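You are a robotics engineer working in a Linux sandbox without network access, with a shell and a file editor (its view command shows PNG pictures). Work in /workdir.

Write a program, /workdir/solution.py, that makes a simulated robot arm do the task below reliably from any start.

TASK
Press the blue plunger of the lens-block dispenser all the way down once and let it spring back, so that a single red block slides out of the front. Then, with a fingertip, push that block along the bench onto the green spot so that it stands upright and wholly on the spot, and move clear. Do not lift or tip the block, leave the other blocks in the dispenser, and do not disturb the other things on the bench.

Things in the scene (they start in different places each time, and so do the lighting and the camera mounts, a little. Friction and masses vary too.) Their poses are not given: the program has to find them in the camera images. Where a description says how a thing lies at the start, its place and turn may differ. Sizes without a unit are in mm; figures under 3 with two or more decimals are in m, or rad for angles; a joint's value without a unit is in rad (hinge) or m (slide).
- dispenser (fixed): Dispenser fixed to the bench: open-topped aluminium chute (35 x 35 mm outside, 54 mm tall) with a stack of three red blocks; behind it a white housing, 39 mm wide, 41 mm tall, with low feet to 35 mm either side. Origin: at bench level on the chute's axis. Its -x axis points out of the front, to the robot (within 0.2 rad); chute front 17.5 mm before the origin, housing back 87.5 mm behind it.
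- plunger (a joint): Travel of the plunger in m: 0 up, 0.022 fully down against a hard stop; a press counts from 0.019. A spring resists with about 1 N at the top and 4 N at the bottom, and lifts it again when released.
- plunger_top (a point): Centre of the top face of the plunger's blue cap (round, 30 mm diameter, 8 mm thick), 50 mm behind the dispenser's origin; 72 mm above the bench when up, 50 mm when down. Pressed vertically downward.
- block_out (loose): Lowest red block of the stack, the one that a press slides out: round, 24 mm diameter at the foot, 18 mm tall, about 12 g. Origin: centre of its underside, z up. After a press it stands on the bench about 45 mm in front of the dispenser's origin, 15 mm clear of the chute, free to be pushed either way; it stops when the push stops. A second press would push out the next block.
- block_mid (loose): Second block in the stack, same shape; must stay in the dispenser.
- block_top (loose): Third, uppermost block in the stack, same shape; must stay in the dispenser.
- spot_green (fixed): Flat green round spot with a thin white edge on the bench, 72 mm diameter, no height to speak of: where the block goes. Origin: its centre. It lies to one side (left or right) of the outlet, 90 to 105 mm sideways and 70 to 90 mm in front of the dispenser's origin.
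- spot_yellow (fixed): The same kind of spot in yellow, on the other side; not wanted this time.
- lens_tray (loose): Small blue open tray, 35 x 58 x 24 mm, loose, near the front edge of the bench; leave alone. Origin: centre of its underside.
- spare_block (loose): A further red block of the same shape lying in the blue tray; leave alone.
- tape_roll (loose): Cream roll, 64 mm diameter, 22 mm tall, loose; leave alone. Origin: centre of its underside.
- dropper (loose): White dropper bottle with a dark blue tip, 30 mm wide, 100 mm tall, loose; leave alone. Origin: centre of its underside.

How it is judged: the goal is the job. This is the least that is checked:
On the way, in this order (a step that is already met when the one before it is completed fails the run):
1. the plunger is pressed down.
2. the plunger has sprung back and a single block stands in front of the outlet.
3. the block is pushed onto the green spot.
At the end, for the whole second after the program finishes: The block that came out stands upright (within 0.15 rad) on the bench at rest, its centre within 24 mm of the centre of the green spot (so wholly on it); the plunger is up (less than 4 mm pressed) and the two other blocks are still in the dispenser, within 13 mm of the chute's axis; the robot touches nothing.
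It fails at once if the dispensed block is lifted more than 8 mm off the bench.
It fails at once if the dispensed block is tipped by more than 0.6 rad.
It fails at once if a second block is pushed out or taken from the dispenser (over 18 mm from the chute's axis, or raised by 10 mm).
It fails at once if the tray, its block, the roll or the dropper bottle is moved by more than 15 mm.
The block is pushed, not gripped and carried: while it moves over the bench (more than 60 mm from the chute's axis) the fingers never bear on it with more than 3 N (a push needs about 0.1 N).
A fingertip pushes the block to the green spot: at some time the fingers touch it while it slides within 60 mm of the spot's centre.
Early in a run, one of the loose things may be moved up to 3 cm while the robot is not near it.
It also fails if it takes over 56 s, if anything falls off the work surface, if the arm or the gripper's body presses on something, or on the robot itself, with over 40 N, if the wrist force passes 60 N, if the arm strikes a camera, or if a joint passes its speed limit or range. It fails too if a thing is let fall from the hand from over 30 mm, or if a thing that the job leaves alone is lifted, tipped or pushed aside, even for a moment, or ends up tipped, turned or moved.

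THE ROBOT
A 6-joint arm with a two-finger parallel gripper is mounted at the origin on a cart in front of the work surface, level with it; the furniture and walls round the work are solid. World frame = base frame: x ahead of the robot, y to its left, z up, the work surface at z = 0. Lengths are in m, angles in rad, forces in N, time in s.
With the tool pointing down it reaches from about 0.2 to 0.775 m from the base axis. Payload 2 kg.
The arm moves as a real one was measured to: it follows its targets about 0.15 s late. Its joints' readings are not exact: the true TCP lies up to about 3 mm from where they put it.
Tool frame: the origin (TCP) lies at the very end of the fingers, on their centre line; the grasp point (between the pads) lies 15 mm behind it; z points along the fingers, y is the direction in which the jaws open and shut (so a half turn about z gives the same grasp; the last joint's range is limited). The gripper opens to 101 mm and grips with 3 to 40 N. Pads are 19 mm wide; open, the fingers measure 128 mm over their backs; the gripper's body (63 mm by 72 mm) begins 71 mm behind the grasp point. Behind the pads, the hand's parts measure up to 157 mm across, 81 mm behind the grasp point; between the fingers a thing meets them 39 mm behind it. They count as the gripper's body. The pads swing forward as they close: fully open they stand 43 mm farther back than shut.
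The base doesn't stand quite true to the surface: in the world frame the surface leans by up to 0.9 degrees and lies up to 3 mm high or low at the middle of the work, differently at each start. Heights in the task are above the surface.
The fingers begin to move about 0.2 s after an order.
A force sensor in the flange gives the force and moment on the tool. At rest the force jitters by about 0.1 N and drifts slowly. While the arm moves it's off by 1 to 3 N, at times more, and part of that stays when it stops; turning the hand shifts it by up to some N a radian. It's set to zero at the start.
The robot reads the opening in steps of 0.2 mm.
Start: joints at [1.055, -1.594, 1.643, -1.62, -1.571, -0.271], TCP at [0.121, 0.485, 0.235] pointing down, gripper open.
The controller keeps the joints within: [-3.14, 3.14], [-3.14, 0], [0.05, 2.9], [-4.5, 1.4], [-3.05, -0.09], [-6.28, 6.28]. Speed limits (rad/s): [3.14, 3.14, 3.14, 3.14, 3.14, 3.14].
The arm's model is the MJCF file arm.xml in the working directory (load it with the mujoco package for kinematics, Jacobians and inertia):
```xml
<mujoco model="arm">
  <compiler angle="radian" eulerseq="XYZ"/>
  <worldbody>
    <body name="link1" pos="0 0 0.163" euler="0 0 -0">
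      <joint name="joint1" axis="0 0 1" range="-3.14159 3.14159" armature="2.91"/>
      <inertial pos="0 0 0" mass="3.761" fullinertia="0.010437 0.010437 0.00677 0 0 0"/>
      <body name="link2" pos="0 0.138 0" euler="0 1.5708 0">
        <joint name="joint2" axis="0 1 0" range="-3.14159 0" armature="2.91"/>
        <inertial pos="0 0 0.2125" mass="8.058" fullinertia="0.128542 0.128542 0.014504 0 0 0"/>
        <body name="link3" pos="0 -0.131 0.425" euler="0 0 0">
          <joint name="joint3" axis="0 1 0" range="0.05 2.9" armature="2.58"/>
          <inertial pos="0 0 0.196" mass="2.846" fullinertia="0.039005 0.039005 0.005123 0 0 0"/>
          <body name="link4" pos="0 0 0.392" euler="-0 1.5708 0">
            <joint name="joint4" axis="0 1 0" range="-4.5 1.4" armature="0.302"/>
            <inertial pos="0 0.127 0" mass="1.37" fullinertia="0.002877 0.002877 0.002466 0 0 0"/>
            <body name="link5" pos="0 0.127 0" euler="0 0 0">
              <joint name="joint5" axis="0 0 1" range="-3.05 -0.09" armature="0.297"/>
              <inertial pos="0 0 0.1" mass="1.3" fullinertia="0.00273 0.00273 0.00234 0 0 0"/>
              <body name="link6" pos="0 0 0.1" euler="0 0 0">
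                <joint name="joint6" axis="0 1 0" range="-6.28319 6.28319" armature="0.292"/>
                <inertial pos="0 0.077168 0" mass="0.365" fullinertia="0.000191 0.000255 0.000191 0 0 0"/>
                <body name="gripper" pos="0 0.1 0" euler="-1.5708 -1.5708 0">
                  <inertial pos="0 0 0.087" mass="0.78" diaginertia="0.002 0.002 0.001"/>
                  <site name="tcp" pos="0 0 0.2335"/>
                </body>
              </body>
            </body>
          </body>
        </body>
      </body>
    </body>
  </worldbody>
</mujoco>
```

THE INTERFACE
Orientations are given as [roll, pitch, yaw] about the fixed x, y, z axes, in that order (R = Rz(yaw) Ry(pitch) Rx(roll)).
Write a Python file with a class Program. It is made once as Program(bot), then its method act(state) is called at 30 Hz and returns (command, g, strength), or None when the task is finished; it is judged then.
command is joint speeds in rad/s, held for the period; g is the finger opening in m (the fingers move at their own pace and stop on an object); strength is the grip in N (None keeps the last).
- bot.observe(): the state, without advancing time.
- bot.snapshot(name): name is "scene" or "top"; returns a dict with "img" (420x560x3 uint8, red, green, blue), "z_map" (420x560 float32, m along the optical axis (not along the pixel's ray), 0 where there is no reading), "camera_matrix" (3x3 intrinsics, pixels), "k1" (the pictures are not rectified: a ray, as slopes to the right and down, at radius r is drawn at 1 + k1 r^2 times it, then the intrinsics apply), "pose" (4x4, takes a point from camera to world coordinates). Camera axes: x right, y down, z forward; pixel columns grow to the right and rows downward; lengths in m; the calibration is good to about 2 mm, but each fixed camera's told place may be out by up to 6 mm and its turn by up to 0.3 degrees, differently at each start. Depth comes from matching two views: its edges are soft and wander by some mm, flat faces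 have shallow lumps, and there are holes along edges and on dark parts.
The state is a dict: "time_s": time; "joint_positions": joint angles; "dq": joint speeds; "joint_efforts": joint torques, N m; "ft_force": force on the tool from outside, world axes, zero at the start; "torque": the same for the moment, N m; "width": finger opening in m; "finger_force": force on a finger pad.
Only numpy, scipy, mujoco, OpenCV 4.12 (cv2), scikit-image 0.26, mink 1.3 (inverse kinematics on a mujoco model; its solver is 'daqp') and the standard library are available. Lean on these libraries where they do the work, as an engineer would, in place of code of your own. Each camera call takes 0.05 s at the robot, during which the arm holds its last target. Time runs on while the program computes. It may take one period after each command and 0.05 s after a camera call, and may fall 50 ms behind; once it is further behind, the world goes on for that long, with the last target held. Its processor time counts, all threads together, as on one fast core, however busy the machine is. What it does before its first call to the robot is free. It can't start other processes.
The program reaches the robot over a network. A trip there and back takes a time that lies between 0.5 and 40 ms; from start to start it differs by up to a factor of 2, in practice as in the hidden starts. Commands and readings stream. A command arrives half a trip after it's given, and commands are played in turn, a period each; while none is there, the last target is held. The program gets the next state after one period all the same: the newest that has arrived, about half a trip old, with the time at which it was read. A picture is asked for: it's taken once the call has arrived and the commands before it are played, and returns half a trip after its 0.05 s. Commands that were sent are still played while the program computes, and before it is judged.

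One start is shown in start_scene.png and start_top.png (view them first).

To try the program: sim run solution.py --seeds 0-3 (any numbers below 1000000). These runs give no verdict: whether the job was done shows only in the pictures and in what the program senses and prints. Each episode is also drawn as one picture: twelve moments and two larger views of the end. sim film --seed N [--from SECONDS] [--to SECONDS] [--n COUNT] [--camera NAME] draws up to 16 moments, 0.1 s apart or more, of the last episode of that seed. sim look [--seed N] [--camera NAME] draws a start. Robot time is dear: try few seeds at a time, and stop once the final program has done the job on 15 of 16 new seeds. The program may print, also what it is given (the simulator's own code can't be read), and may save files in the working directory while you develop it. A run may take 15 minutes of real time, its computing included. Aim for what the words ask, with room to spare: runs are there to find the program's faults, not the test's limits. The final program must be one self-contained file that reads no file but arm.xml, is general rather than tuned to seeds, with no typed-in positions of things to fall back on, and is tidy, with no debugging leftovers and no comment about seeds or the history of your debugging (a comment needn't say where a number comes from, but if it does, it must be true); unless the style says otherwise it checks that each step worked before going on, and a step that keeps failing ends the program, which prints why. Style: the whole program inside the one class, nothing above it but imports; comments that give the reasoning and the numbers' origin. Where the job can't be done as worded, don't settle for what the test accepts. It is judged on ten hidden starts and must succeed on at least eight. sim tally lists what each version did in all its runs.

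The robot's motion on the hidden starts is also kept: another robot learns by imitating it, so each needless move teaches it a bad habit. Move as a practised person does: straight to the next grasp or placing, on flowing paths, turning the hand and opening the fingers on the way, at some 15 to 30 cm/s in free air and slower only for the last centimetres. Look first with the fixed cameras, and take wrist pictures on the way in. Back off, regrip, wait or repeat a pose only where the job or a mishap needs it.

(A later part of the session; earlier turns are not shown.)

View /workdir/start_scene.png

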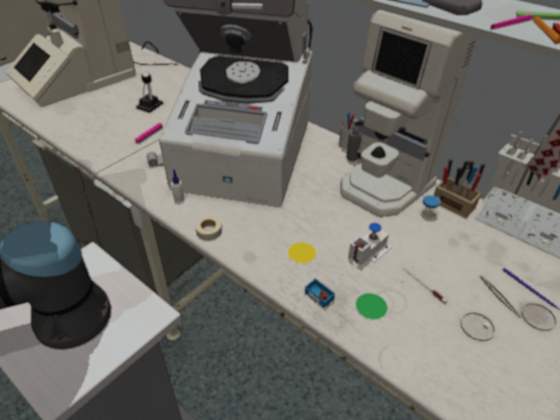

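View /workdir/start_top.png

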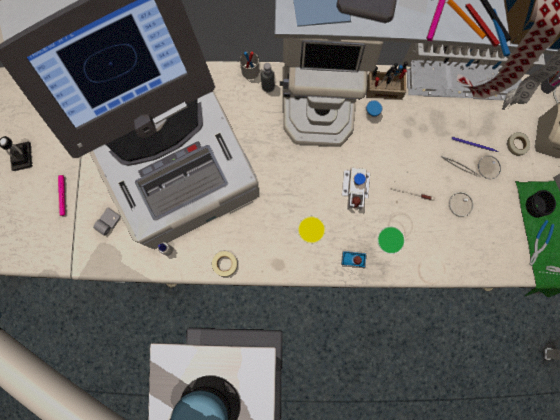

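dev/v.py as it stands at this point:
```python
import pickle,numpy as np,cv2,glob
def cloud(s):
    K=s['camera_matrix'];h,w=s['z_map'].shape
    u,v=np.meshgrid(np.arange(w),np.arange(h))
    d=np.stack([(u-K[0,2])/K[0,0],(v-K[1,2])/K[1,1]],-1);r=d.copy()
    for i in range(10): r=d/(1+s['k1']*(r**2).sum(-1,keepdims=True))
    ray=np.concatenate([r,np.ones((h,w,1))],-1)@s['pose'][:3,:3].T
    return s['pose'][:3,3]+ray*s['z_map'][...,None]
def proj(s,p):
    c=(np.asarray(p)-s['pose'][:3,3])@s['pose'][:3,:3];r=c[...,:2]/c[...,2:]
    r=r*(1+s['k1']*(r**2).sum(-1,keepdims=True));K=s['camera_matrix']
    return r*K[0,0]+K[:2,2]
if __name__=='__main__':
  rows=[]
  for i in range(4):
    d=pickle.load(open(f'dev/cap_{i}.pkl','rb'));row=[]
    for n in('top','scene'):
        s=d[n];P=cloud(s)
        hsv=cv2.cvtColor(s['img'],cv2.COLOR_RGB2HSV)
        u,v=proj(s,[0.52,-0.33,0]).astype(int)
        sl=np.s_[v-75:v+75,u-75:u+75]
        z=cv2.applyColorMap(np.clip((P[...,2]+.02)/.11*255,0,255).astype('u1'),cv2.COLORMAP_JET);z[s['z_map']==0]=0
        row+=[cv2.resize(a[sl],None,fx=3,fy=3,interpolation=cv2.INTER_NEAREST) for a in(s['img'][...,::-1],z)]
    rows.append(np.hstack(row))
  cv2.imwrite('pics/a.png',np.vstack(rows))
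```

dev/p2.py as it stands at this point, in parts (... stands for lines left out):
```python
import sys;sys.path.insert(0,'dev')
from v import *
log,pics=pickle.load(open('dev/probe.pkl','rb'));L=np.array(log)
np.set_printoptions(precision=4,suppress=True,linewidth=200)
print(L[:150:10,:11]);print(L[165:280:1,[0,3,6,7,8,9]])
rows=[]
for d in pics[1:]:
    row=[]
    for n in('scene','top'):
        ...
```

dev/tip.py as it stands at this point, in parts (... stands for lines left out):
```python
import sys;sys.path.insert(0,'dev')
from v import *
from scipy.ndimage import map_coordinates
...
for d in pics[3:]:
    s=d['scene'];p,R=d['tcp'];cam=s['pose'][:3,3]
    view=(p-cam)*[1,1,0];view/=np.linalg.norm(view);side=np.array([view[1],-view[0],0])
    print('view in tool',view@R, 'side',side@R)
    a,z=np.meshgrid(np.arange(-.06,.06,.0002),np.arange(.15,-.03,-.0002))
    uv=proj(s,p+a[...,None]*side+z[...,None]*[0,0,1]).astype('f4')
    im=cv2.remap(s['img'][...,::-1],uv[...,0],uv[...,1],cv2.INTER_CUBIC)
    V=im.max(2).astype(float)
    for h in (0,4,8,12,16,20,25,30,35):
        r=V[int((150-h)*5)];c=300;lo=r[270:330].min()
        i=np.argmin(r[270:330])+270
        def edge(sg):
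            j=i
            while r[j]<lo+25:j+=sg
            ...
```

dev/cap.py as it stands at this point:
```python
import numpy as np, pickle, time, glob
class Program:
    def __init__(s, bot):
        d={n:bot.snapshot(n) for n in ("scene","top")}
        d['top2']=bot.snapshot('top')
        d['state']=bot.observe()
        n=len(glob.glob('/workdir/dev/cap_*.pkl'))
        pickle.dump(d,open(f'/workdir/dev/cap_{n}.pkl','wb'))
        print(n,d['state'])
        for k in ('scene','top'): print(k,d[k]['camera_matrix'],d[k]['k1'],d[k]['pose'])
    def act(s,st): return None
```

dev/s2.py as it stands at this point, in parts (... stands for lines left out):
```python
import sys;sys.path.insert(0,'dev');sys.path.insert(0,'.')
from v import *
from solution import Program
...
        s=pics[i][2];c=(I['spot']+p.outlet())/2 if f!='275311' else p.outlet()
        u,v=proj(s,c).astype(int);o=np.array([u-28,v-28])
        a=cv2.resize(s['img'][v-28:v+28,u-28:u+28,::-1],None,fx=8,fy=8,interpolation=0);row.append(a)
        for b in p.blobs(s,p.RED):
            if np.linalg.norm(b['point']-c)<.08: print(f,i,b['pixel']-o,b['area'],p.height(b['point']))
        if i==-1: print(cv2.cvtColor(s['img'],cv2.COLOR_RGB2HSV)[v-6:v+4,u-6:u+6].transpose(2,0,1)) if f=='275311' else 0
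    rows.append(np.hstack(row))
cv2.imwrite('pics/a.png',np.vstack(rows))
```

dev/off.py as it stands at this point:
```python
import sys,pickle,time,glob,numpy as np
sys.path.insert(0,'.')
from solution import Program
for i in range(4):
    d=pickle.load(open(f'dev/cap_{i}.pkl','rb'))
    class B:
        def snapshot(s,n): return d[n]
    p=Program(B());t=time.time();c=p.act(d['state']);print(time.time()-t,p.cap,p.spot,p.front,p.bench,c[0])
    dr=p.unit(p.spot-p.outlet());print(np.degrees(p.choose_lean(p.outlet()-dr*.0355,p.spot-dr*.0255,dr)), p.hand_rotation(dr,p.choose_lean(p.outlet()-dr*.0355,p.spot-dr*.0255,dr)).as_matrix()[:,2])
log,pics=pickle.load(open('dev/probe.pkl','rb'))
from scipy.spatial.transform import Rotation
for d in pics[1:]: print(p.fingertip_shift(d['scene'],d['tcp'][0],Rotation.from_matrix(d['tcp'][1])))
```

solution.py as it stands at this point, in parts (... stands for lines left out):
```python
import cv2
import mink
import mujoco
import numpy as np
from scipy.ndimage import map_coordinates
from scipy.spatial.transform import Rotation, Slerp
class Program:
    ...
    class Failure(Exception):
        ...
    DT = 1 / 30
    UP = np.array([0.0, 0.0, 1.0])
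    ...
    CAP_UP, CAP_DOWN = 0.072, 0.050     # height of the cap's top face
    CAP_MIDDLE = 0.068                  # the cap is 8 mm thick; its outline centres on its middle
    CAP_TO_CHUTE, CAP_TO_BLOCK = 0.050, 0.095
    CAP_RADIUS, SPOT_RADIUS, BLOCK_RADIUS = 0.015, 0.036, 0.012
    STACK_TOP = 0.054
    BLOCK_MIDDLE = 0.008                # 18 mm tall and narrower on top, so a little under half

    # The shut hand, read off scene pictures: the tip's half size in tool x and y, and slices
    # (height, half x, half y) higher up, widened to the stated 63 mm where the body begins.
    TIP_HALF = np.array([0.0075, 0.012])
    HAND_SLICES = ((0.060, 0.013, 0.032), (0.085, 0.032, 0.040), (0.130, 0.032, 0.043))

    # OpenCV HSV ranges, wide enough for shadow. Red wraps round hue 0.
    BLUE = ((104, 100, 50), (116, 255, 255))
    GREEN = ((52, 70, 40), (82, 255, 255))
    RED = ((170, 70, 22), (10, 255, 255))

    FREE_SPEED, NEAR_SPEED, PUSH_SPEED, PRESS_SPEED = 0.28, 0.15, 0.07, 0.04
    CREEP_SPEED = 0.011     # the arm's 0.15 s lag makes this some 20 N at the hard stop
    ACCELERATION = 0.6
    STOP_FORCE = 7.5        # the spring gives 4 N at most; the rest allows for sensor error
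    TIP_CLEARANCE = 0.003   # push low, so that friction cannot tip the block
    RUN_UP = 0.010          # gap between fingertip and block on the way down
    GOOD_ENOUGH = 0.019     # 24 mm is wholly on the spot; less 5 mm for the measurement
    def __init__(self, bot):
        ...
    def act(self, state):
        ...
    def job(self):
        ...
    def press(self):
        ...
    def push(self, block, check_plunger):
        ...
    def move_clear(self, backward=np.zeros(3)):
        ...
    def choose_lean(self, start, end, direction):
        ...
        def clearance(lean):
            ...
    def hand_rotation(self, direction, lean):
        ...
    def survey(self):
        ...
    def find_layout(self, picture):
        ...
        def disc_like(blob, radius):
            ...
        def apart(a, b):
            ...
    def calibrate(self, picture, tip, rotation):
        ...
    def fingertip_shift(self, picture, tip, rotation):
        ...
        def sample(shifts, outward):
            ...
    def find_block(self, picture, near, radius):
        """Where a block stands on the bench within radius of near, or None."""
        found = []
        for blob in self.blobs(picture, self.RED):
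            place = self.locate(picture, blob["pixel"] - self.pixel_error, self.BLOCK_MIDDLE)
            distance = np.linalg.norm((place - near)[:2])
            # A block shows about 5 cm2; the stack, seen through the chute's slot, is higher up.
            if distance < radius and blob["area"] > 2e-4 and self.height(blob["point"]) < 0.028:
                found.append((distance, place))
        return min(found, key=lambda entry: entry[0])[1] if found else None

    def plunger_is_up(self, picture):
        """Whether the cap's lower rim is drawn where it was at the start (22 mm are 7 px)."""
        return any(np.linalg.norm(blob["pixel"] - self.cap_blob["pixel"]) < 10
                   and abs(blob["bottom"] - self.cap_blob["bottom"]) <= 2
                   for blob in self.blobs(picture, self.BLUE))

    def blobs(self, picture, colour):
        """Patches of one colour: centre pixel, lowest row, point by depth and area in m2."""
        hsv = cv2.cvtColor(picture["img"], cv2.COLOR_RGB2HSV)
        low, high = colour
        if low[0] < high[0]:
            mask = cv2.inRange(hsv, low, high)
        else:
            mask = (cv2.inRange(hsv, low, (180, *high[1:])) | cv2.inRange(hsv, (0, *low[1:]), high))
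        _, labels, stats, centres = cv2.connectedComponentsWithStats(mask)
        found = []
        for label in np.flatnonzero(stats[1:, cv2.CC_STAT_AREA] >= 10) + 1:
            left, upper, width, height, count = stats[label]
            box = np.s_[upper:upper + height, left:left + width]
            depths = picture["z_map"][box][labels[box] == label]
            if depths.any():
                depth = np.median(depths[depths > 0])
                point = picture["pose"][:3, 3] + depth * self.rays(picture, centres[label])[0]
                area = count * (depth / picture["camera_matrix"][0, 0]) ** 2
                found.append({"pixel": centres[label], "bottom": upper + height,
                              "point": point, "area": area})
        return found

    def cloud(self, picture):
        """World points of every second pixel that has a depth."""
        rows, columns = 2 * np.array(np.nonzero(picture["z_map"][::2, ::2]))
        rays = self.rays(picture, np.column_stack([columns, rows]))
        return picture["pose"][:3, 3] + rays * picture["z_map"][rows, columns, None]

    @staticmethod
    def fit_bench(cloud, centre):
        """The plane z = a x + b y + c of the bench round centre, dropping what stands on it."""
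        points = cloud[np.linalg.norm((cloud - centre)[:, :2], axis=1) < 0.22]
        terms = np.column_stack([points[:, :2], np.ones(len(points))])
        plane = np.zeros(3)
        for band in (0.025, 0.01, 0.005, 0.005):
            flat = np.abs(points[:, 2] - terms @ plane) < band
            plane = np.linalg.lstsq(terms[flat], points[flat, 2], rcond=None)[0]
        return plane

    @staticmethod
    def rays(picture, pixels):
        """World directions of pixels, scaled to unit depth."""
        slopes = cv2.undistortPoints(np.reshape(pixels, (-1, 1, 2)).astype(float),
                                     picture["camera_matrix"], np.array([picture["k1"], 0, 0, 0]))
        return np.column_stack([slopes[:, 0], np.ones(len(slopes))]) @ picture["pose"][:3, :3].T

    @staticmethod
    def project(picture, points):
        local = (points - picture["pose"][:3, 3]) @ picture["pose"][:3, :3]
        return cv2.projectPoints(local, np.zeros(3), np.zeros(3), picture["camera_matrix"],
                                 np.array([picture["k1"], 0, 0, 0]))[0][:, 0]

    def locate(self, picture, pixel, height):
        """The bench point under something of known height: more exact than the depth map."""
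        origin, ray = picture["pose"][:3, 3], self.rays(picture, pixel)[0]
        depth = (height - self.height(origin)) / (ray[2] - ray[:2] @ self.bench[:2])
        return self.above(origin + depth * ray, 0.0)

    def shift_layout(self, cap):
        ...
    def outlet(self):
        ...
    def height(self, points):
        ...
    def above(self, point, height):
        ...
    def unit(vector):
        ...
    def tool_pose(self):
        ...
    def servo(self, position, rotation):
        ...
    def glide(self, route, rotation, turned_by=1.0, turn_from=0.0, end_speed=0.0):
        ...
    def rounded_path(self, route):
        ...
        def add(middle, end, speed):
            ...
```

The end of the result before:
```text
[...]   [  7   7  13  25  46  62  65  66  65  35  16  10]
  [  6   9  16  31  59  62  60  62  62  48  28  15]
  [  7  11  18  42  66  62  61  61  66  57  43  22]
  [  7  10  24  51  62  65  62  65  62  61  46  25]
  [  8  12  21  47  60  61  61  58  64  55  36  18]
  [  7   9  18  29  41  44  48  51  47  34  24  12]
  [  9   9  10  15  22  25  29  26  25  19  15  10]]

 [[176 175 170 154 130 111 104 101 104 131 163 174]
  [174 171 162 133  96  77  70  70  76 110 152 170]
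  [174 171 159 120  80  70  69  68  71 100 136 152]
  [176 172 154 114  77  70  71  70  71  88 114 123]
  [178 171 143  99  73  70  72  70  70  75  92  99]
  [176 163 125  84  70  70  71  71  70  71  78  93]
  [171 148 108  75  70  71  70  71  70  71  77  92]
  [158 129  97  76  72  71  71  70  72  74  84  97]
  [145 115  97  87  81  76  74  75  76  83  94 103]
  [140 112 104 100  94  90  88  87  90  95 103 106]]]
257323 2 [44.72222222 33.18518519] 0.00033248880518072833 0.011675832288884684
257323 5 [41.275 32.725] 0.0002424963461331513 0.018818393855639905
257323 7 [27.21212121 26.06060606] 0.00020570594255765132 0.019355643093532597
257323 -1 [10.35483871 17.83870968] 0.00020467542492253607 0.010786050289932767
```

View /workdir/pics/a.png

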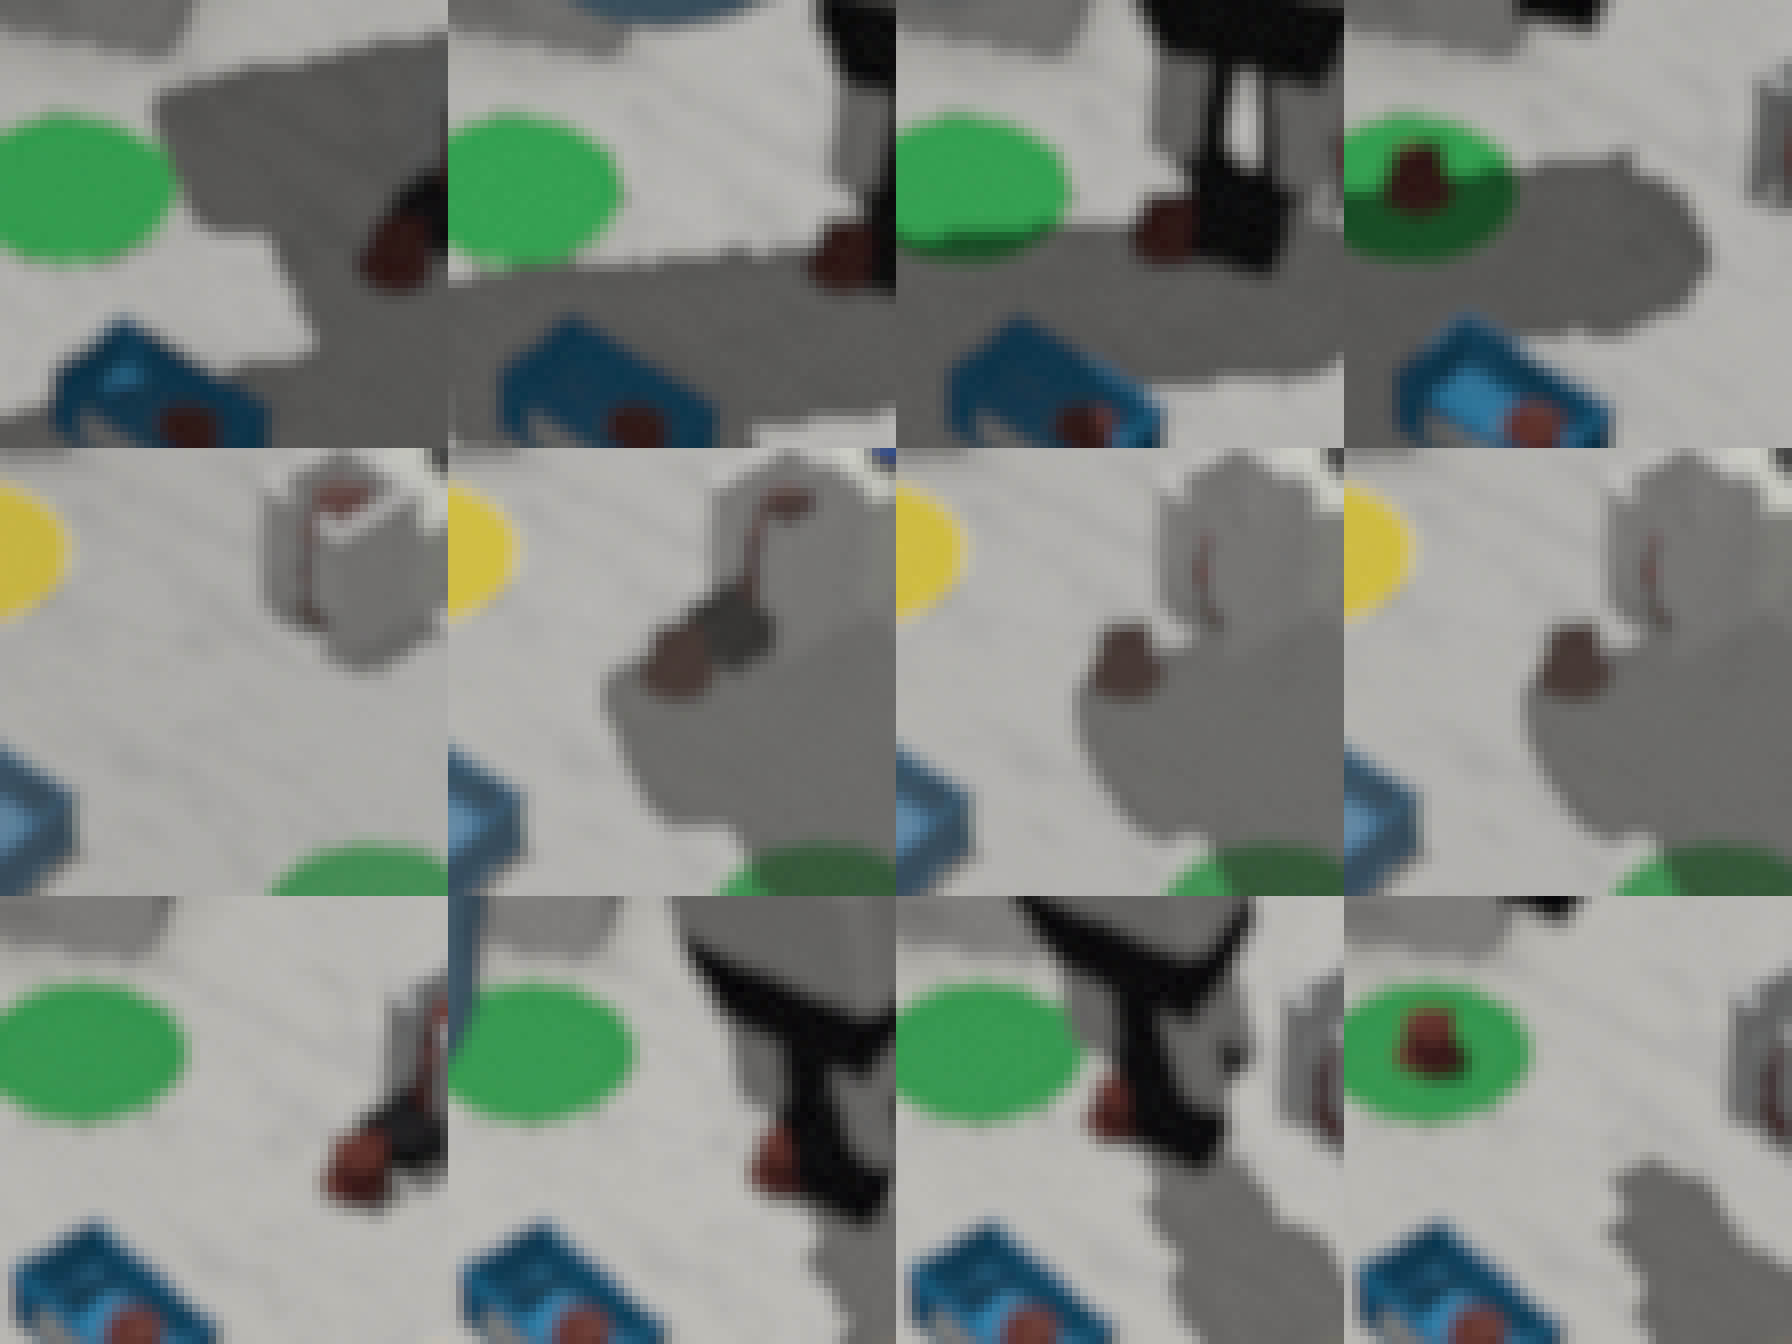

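```bash
cd /workdir; sed -e 's/V=im.max(2).astype(float)/V=255*(im.max(2)\/255.)**2.2/' -e 's/lo+25/lo+10/' dev/tip.py > dev/tip2.py; python dev/tip2.py | grep -E '^(view|8|12|16) '
python - <<'E'
import sys;sys.path.insert(0,'dev')
from v import *
np.set_printoptions(linewidth=200)
log,pics=pickle.load(open('dev/probe.pkl','rb'))
d=pics[3];s=d['scene'];u,v=proj(s,d['tcp'][0]).astype(int)
print(s['img'][v-12:v+6,u-9:u+12,1])
E
```

```text
view in tool [ 8.81172747e-01 -4.72794447e-01 -6.26058101e-06] side [4.72794447e-01 8.81172747e-01 6.83473554e-07]
8 -14.8 15.8 30.6
12 -15.0 16.4 31.4
16 -15.0 16.6 31.6
view in tool [ 1.94842328e-01 -9.80834577e-01  3.93257550e-06] side [ 9.80834577e-01  1.94842328e-01 -4.38782903e-06]
8 -8.6 13.6 22.2
12 -10.2 13.8 24.0
16 -11.0 14.4 25.4
view in tool [9.81124564e-01 1.93376809e-01 8.24580502e-06] side [-1.93376809e-01  9.81124564e-01 -1.49949029e-06]
8 -12.6 16.0 28.6
12 -13.0 16.2 29.2
16 -13.2 16.0 29.2
[[142 136 138 127  87  38  14  14   9  14   9  16  18  15  41  74  98 106 107 106 108]
 [135 139 150 149 109  48  15  13  13  12  11  12  12  14  31  62  87 101 105 107 115]
 [136 146 163 160 118  52  16  15  11   9  13  15   9  14  18  38  65  86 103 116 133]
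 [141 156 170 160 114  47  12  13  11  13  16  10  14  14  13  19  37  66 105 139 157]
 [150 166 172 153 103  42  10  15  14  15  13  14  15  14  14   7  19  52 112 157 173]
 [161 174 172 148  96  40  13  13  14  11  11  11  16  15  16  12  16  58 121 165 178]
 [170 177 170 140  88  34  13   9  12  13  12  12  12  18   9   9  21  73 134 169 178]
 [175 177 168 132  73  24  11  14  17  14  16  12  17  16  12   8  28  83 142 171 178]
 [176 176 166 125  63  18   8  12  11  16  16  12  14  15  11   7  27  88 144 172 179]
 [176 175 166 125  67  26  11  11  14  10  11  12  10  14   7   9  34  98 152 175 179]
 [174 177 168 137  95  60  35  20  11   9  10  16  10  12  10  19  56 116 161 178 180]
 [168 175 171 154 136 112  84  57  32  15  11  12   8  11  19  51  97 142 170 180 180]
 [159 172 171 167 164 153 137 110  78  51  29  14  11  18  50  98 139 165 176 178 179]
 [156 169 172 174 175 173 167 153 130 104  74  45  25  43  91 139 166 177 179 179 179]
 [163 170 174 177 178 178 178 173 163 149 126  95  74  89 129 163 177 180 179 178 178]
 [169 172 176 178 179 179 179 179 178 172 161 143 129 138 158 175 179 180 179 179 178]
 [172 175 178 179 179 179 179 180 181 180 176 171 164 168 175 180 181 180 180 179 179]
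 [173 178 179 179 179 179 179 179 178 179 179 179 177 178 180 180 180 180 180 179 179]]
```

```bash
cd /workdir; cat > dev/cap.py <<'E'
import numpy as np, pickle
class Program:
    def __init__(s, bot):
        d={n:bot.snapshot(n) for n in ("scene","top")}
        d['state']=bot.observe()
        n=int(abs(d['top']['pose'][0,3])*1e6)
        pickle.dump(d,open(f'/workdir/dev/cap_{n}.pkl','wb')); print(n)
    def act(s,st): return None
E
sim run dev/cap.py --seeds 10-29 | grep -E '^seed|^    [0-9]' | paste - - | awk '{print $2,$6}' | tee dev/map.txt | xargs
python - <<'E'
s=open('solution.py').read()
def rep(a,b):
    global s
    assert a in s,a
    s=s.replace(a,b)
rep('''    # OpenCV HSV ranges, wide enough for shadow. Red wraps round hue 0.
    BLUE = ((104, 100, 50), (116, 255, 255))
    GREEN = ((52, 70, 40), (82, 255, 255))
    RED = ((170, 70, 22), (10, 255, 255))

''','')
a=s.index('    def blobs(');b=s.index('        _, labels, stats')
s=s[:a]+'''    @staticmethod
    def colour_mask(image, colour):
        """The pixels of one colour, whether lit, in shadow or washed out by glare."""
        if colour == "red":
            # Shade and glare leave the dark blocks almost grey, but red still exceeds green by
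            # some 15 levels. Taking off |green - blue| cancels yellow things and warm light.
            red, green, blue = cv2.split(cv2.GaussianBlur(image.astype(np.float32), (3, 3), 0.6))
            return (red - green - np.abs(green - blue) > 6).astype(np.uint8)
        low, high = {"blue": (104, 116), "green": (52, 82)}[colour]
        return cv2.inRange(cv2.cvtColor(image, cv2.COLOR_RGB2HSV), (low, 70, 40), (high, 255, 255))

    def blobs(self, picture, colour):
        """Patches of one colour: centre pixel, lowest row, point by depth and area in m2."""
        mask = self.colour_mask(picture["img"], colour)
'''+s[b:]
for c in('BLUE','GREEN','RED'): s=s.replace('self.'+c,'"%s"'%c.lower())
rep('''            # A block shows about 5 cm2; the stack, seen through the chute's slot, is higher up.
            if distance < radius and blob["area"] > 2e-4 and self.height(blob["point"]) < 0.028:
                found.append((distance, place))''','''            # The stack also shows red, through the chute's slot.
            outside = np.linalg.norm(place - self.cap - self.CAP_TO_CHUTE * self.front) > 0.03
            if distance < radius and outside and self.height(blob["point"]) < 0.028:
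                found.append((distance, place))''')
open('solution.py','w').write(s)
E
cat > dev/off.py <<'E'
import sys,pickle,time,glob,numpy as np,cv2
sys.path.insert(0,'.')
from solution import Program
np.set_printoptions(precision=3,suppress=True,linewidth=200)
T=[]
for f in sorted(glob.glob('dev/cap_*.pkl')):
    d=pickle.load(open(f,'rb'))
    class B:
        def snapshot(s,n): return d[n]
    p=Program(B());c=p.act(d['state'])
    if c is None: print(f,'FAIL');continue
    dr=p.unit(p.spot-p.outlet());l=p.choose_lean(p.outlet()-dr*.034,p.spot-dr*.022,dr)
    rel=p.spot-p.cap-.05*p.front
    print(f[8:-4].rjust(7),p.cap,'yaw %.2f'%np.arctan2(-p.front[1],-p.front[0]),'spot',p.spot,'rel %.3f %.3f'%(rel@p.front,rel@np.cross(p.UP,p.front)),'lean',l and np.degrees(l).round())
    r=[]
    for n in('top','scene'):
        u,v=p.project(d[n],p.outlet()[None])[0].astype(int);im=d[n]['img'][v-50:v+50,u-55:u+55].copy()
        im=cv2.resize(im,None,fx=2,fy=2,interpolation=0)
        for c,col in(('red',(255,0,0)),('blue',(0,255,255)),('green',(255,0,255))):
            m=cv2.resize(p.colour_mask(d[n]['img'],c)[v-50:v+50,u-55:u+55],None,fx=2,fy=2,interpolation=0)
            cv2.drawContours(im,cv2.findContours(m,0,1)[0],-1,col,1)
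        r.append(im[...,::-1])
    T.append(np.hstack(r))
T=T[:len(T)//4*4]
cv2.imwrite('pics/a.png',np.vstack([np.hstack(T[i:i+4]) for i in range(0,len(T),4)]))
E
python dev/off.py
```

View /workdir/pics/a.png

```text
10: 278209 11: 244310 12: 242184 13: 287066 14: 241643 15: 251185 16: 252000 17: 267480 18: 228527 19: 244522 20: 268983 21: 292657 22: 285833 23: 250897 24: 260597 25: 272668 26: 257264 27: 249887 28: 235124 29: 273769
      0 [ 0.609 -0.218 -0.002] yaw 0.02 spot [ 0.472 -0.123 -0.003] rel 0.084 -0.098 lean 5.0
      1 [ 0.596 -0.234  0.   ] yaw -0.18 spot [ 0.494 -0.114  0.002] rel 0.072 -0.100 lean 17.0
      2 [ 0.59  -0.236 -0.005] yaw 0.15 spot [ 0.473 -0.352 -0.004] rel 0.083 0.097 lean -5.0
 228527 [ 0.546 -0.31  -0.004] yaw -0.19 spot [ 0.44  -0.19  -0.004] rel 0.077 -0.098 lean 5.0
 235124 [ 0.605 -0.286  0.002] yaw -0.20 spot [ 0.45  -0.362  0.001] rel 0.087 0.105 lean -5.0
 241643 [ 0.548 -0.236  0.002] yaw 0.13 spot [ 0.399 -0.159  0.001] rel 0.087 -0.096 lean 5.0
 242184 [ 0.582 -0.243  0.002] yaw -0.12 spot [ 0.467 -0.124  0.001] rel 0.079 -0.104 lean 5.0
 244310 [ 0.544 -0.334 -0.003] yaw -0.21 spot [ 0.4   -0.399 -0.003] rel 0.077 0.093 lean -5.0
 244522 [ 0.579 -0.244 -0.004] yaw -0.17 spot [ 0.442 -0.326 -0.006] rel 0.072 0.104 lean -5.0
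 249887 [ 0.573 -0.259  0.001] yaw -0.08 spot [ 0.456 -0.156  0.001] rel 0.076 -0.093 lean 5.0
 250897 [ 0.556 -0.342  0.008] yaw -0.17 spot [ 0.445 -0.223  0.006] rel 0.079 -0.098 lean 5.0
 251185 [ 0.557 -0.384 -0.004] yaw -0.23 spot [ 0.42  -0.459 -0.004] rel 0.067 0.104 lean -5.0
 252000 [ 0.572 -0.181  0.002] yaw 0.06 spot [ 0.442 -0.288  0.004] rel 0.086 0.099 lean -11.0
 257264 [ 0.583 -0.206 -0.005] yaw 0.07 spot [ 0.445 -0.114 -0.004] rel 0.080 -0.101 lean 5.0
 260597 [ 0.559 -0.296 -0.003] yaw -0.03 spot [ 0.423 -0.391 -0.005] rel 0.082 0.099 lean -5.0
 267480 [ 0.555 -0.378  0.   ] yaw -0.09 spot [ 0.432 -0.272  0.002] rel 0.082 -0.094 lean 5.0
 268983 [ 0.555 -0.255  0.005] yaw 0.00 spot [ 0.418 -0.356  0.006] rel 0.088 0.101 lean -5.0
 272668 [ 0.544 -0.356 -0.002] yaw -0.09 spot [ 0.406 -0.449  0.001] rel 0.078 0.105 lean -5.0
Stopped: the dispenser and the green spot were not found
dev/cap_273769.pkl FAIL
 278209 [ 0.571 -0.387 -0.001] yaw -0.19 spot [ 0.435 -0.469  0.   ] rel 0.068 0.107 lean -5.0
 285833 [ 0.606 -0.297 -0.005] yaw 0.03 spot [ 0.469 -0.213 -0.004] rel 0.085 -0.088 lean 5.0
 287066 [ 0.618 -0.159 -0.   ] yaw -0.08 spot [ 0.478 -0.247  0.   ] rel 0.082 0.099 lean None
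 292657 [ 0.579 -0.201  0.011] yaw -0.14 spot [ 0.46  -0.088  0.013] rel 0.083 -0.095 lean 5.0
      3 [ 0.588 -0.23   0.005] yaw -0.22 spot [ 0.439 -0.305  0.005] rel 0.079 0.106 lean -5.0
```

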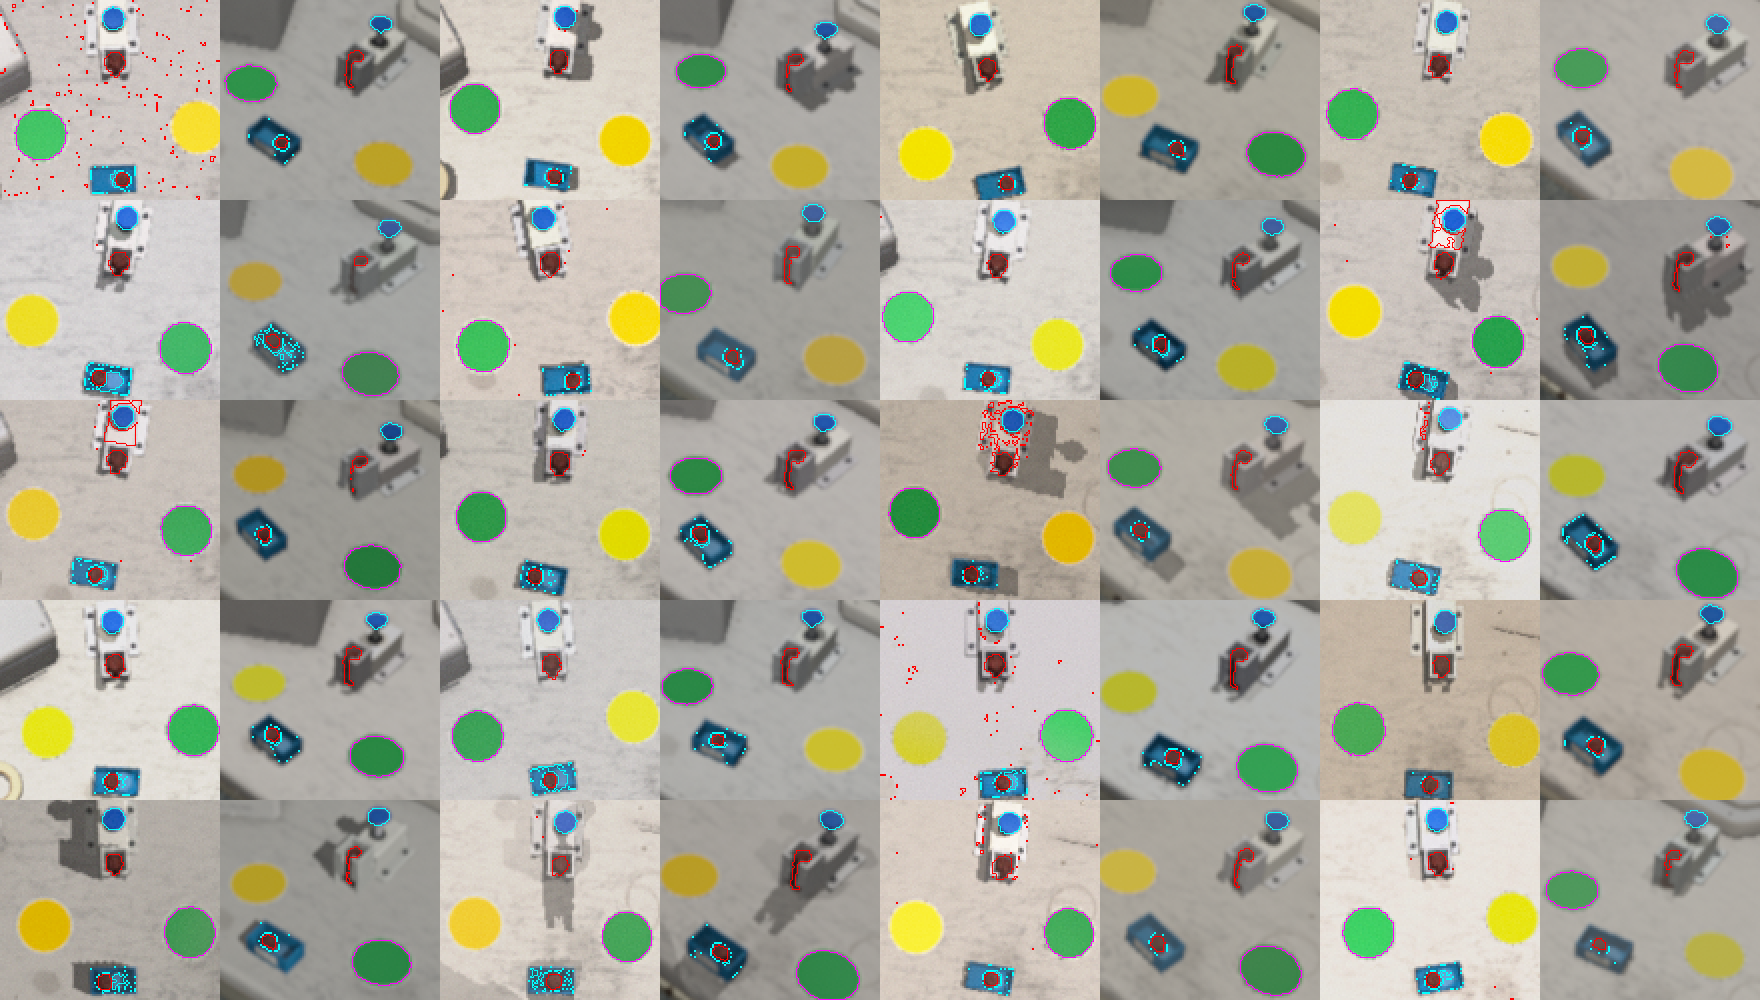

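```bash
cd /workdir; python - <<'E'
s=open('solution.py').read()
s=s.replace('''            # some 15 levels. Taking off |green - blue| cancels yellow things and warm light.
''','''            # a fifth. Taking off |green - blue| cancels yellow things and warm light, and the
            # part that grows with brightness keeps pinkish whites out.
''').replace("> 6).astype","> 2 + 0.065 * red).astype")
open('solution.py','w').write(s)
E
python dev/off.py | cut -c1-150; cp pics/a.png pics/b.png; sed -e "s/for i in range(4)/for i in (287066,252000,292657,273769)/" dev/h2.py > dev/h3.py; python dev/h3.py
```

View /workdir/pics/a.png

View /workdir/pics/b.png

```text
      0 [ 0.609 -0.218 -0.002] yaw 0.02 spot [ 0.472 -0.123 -0.003] rel 0.084 -0.098 lean 5.0
      1 [ 0.596 -0.234  0.   ] yaw -0.17 spot [ 0.494 -0.114  0.002] rel 0.072 -0.100 lean 17.0
      2 [ 0.59  -0.236 -0.005] yaw 0.15 spot [ 0.473 -0.352 -0.004] rel 0.083 0.097 lean -5.0
 228527 [ 0.546 -0.31  -0.004] yaw -0.19 spot [ 0.44  -0.19  -0.004] rel 0.076 -0.099 lean 5.0
 235124 [ 0.605 -0.286  0.002] yaw -0.20 spot [ 0.45  -0.362  0.001] rel 0.087 0.104 lean -5.0
 241643 [ 0.548 -0.236  0.002] yaw 0.14 spot [ 0.399 -0.159  0.001] rel 0.086 -0.097 lean 5.0
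 242184 [ 0.582 -0.243  0.002] yaw -0.13 spot [ 0.467 -0.124  0.001] rel 0.079 -0.104 lean 5.0
 244310 [ 0.544 -0.334 -0.003] yaw -0.21 spot [ 0.4   -0.399 -0.003] rel 0.077 0.093 lean -5.0
 244522 [ 0.579 -0.244 -0.004] yaw -0.17 spot [ 0.442 -0.326 -0.006] rel 0.072 0.104 lean -5.0
 249887 [ 0.573 -0.259  0.001] yaw -0.08 spot [ 0.456 -0.156  0.001] rel 0.075 -0.093 lean 5.0
 250897 [ 0.556 -0.342  0.008] yaw -0.18 spot [ 0.445 -0.223  0.006] rel 0.080 -0.097 lean 5.0
 251185 [ 0.557 -0.384 -0.004] yaw -0.21 spot [ 0.42  -0.459 -0.004] rel 0.068 0.102 lean -5.0
 252000 [ 0.572 -0.181  0.002] yaw 0.06 spot [ 0.442 -0.288  0.004] rel 0.086 0.099 lean -11.0
 257264 [ 0.583 -0.206 -0.005] yaw 0.07 spot [ 0.445 -0.114 -0.004] rel 0.081 -0.100 lean 5.0
 260597 [ 0.559 -0.296 -0.003] yaw -0.03 spot [ 0.423 -0.391 -0.005] rel 0.083 0.098 lean -5.0
 267480 [ 0.555 -0.378  0.   ] yaw -0.09 spot [ 0.432 -0.272  0.002] rel 0.082 -0.095 lean 5.0
 268983 [ 0.555 -0.255  0.005] yaw 0.00 spot [ 0.418 -0.356  0.006] rel 0.088 0.101 lean -5.0
 272668 [ 0.544 -0.356 -0.002] yaw -0.08 spot [ 0.406 -0.449  0.001] rel 0.079 0.104 lean -5.0
 273769 [ 0.575 -0.25   0.002] yaw -0.09 spot [ 0.461 -0.145  0.   ] rel 0.073 -0.095 lean 5.0
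 278209 [ 0.571 -0.387 -0.001] yaw -0.18 spot [ 0.435 -0.469  0.   ] rel 0.069 0.105 lean -5.0
 285833 [ 0.606 -0.297 -0.005] yaw 0.03 spot [ 0.469 -0.213 -0.004] rel 0.085 -0.088 lean 5.0
 287066 [ 0.618 -0.159 -0.   ] yaw -0.09 spot [ 0.478 -0.247  0.   ] rel 0.082 0.100 lean None
 292657 [ 0.579 -0.201  0.011] yaw -0.16 spot [ 0.46  -0.088  0.013] rel 0.085 -0.093 lean 5.0
      3 [ 0.588 -0.23   0.005] yaw -0.22 spot [ 0.439 -0.305  0.005] rel 0.079 0.106 lean -5.0
```

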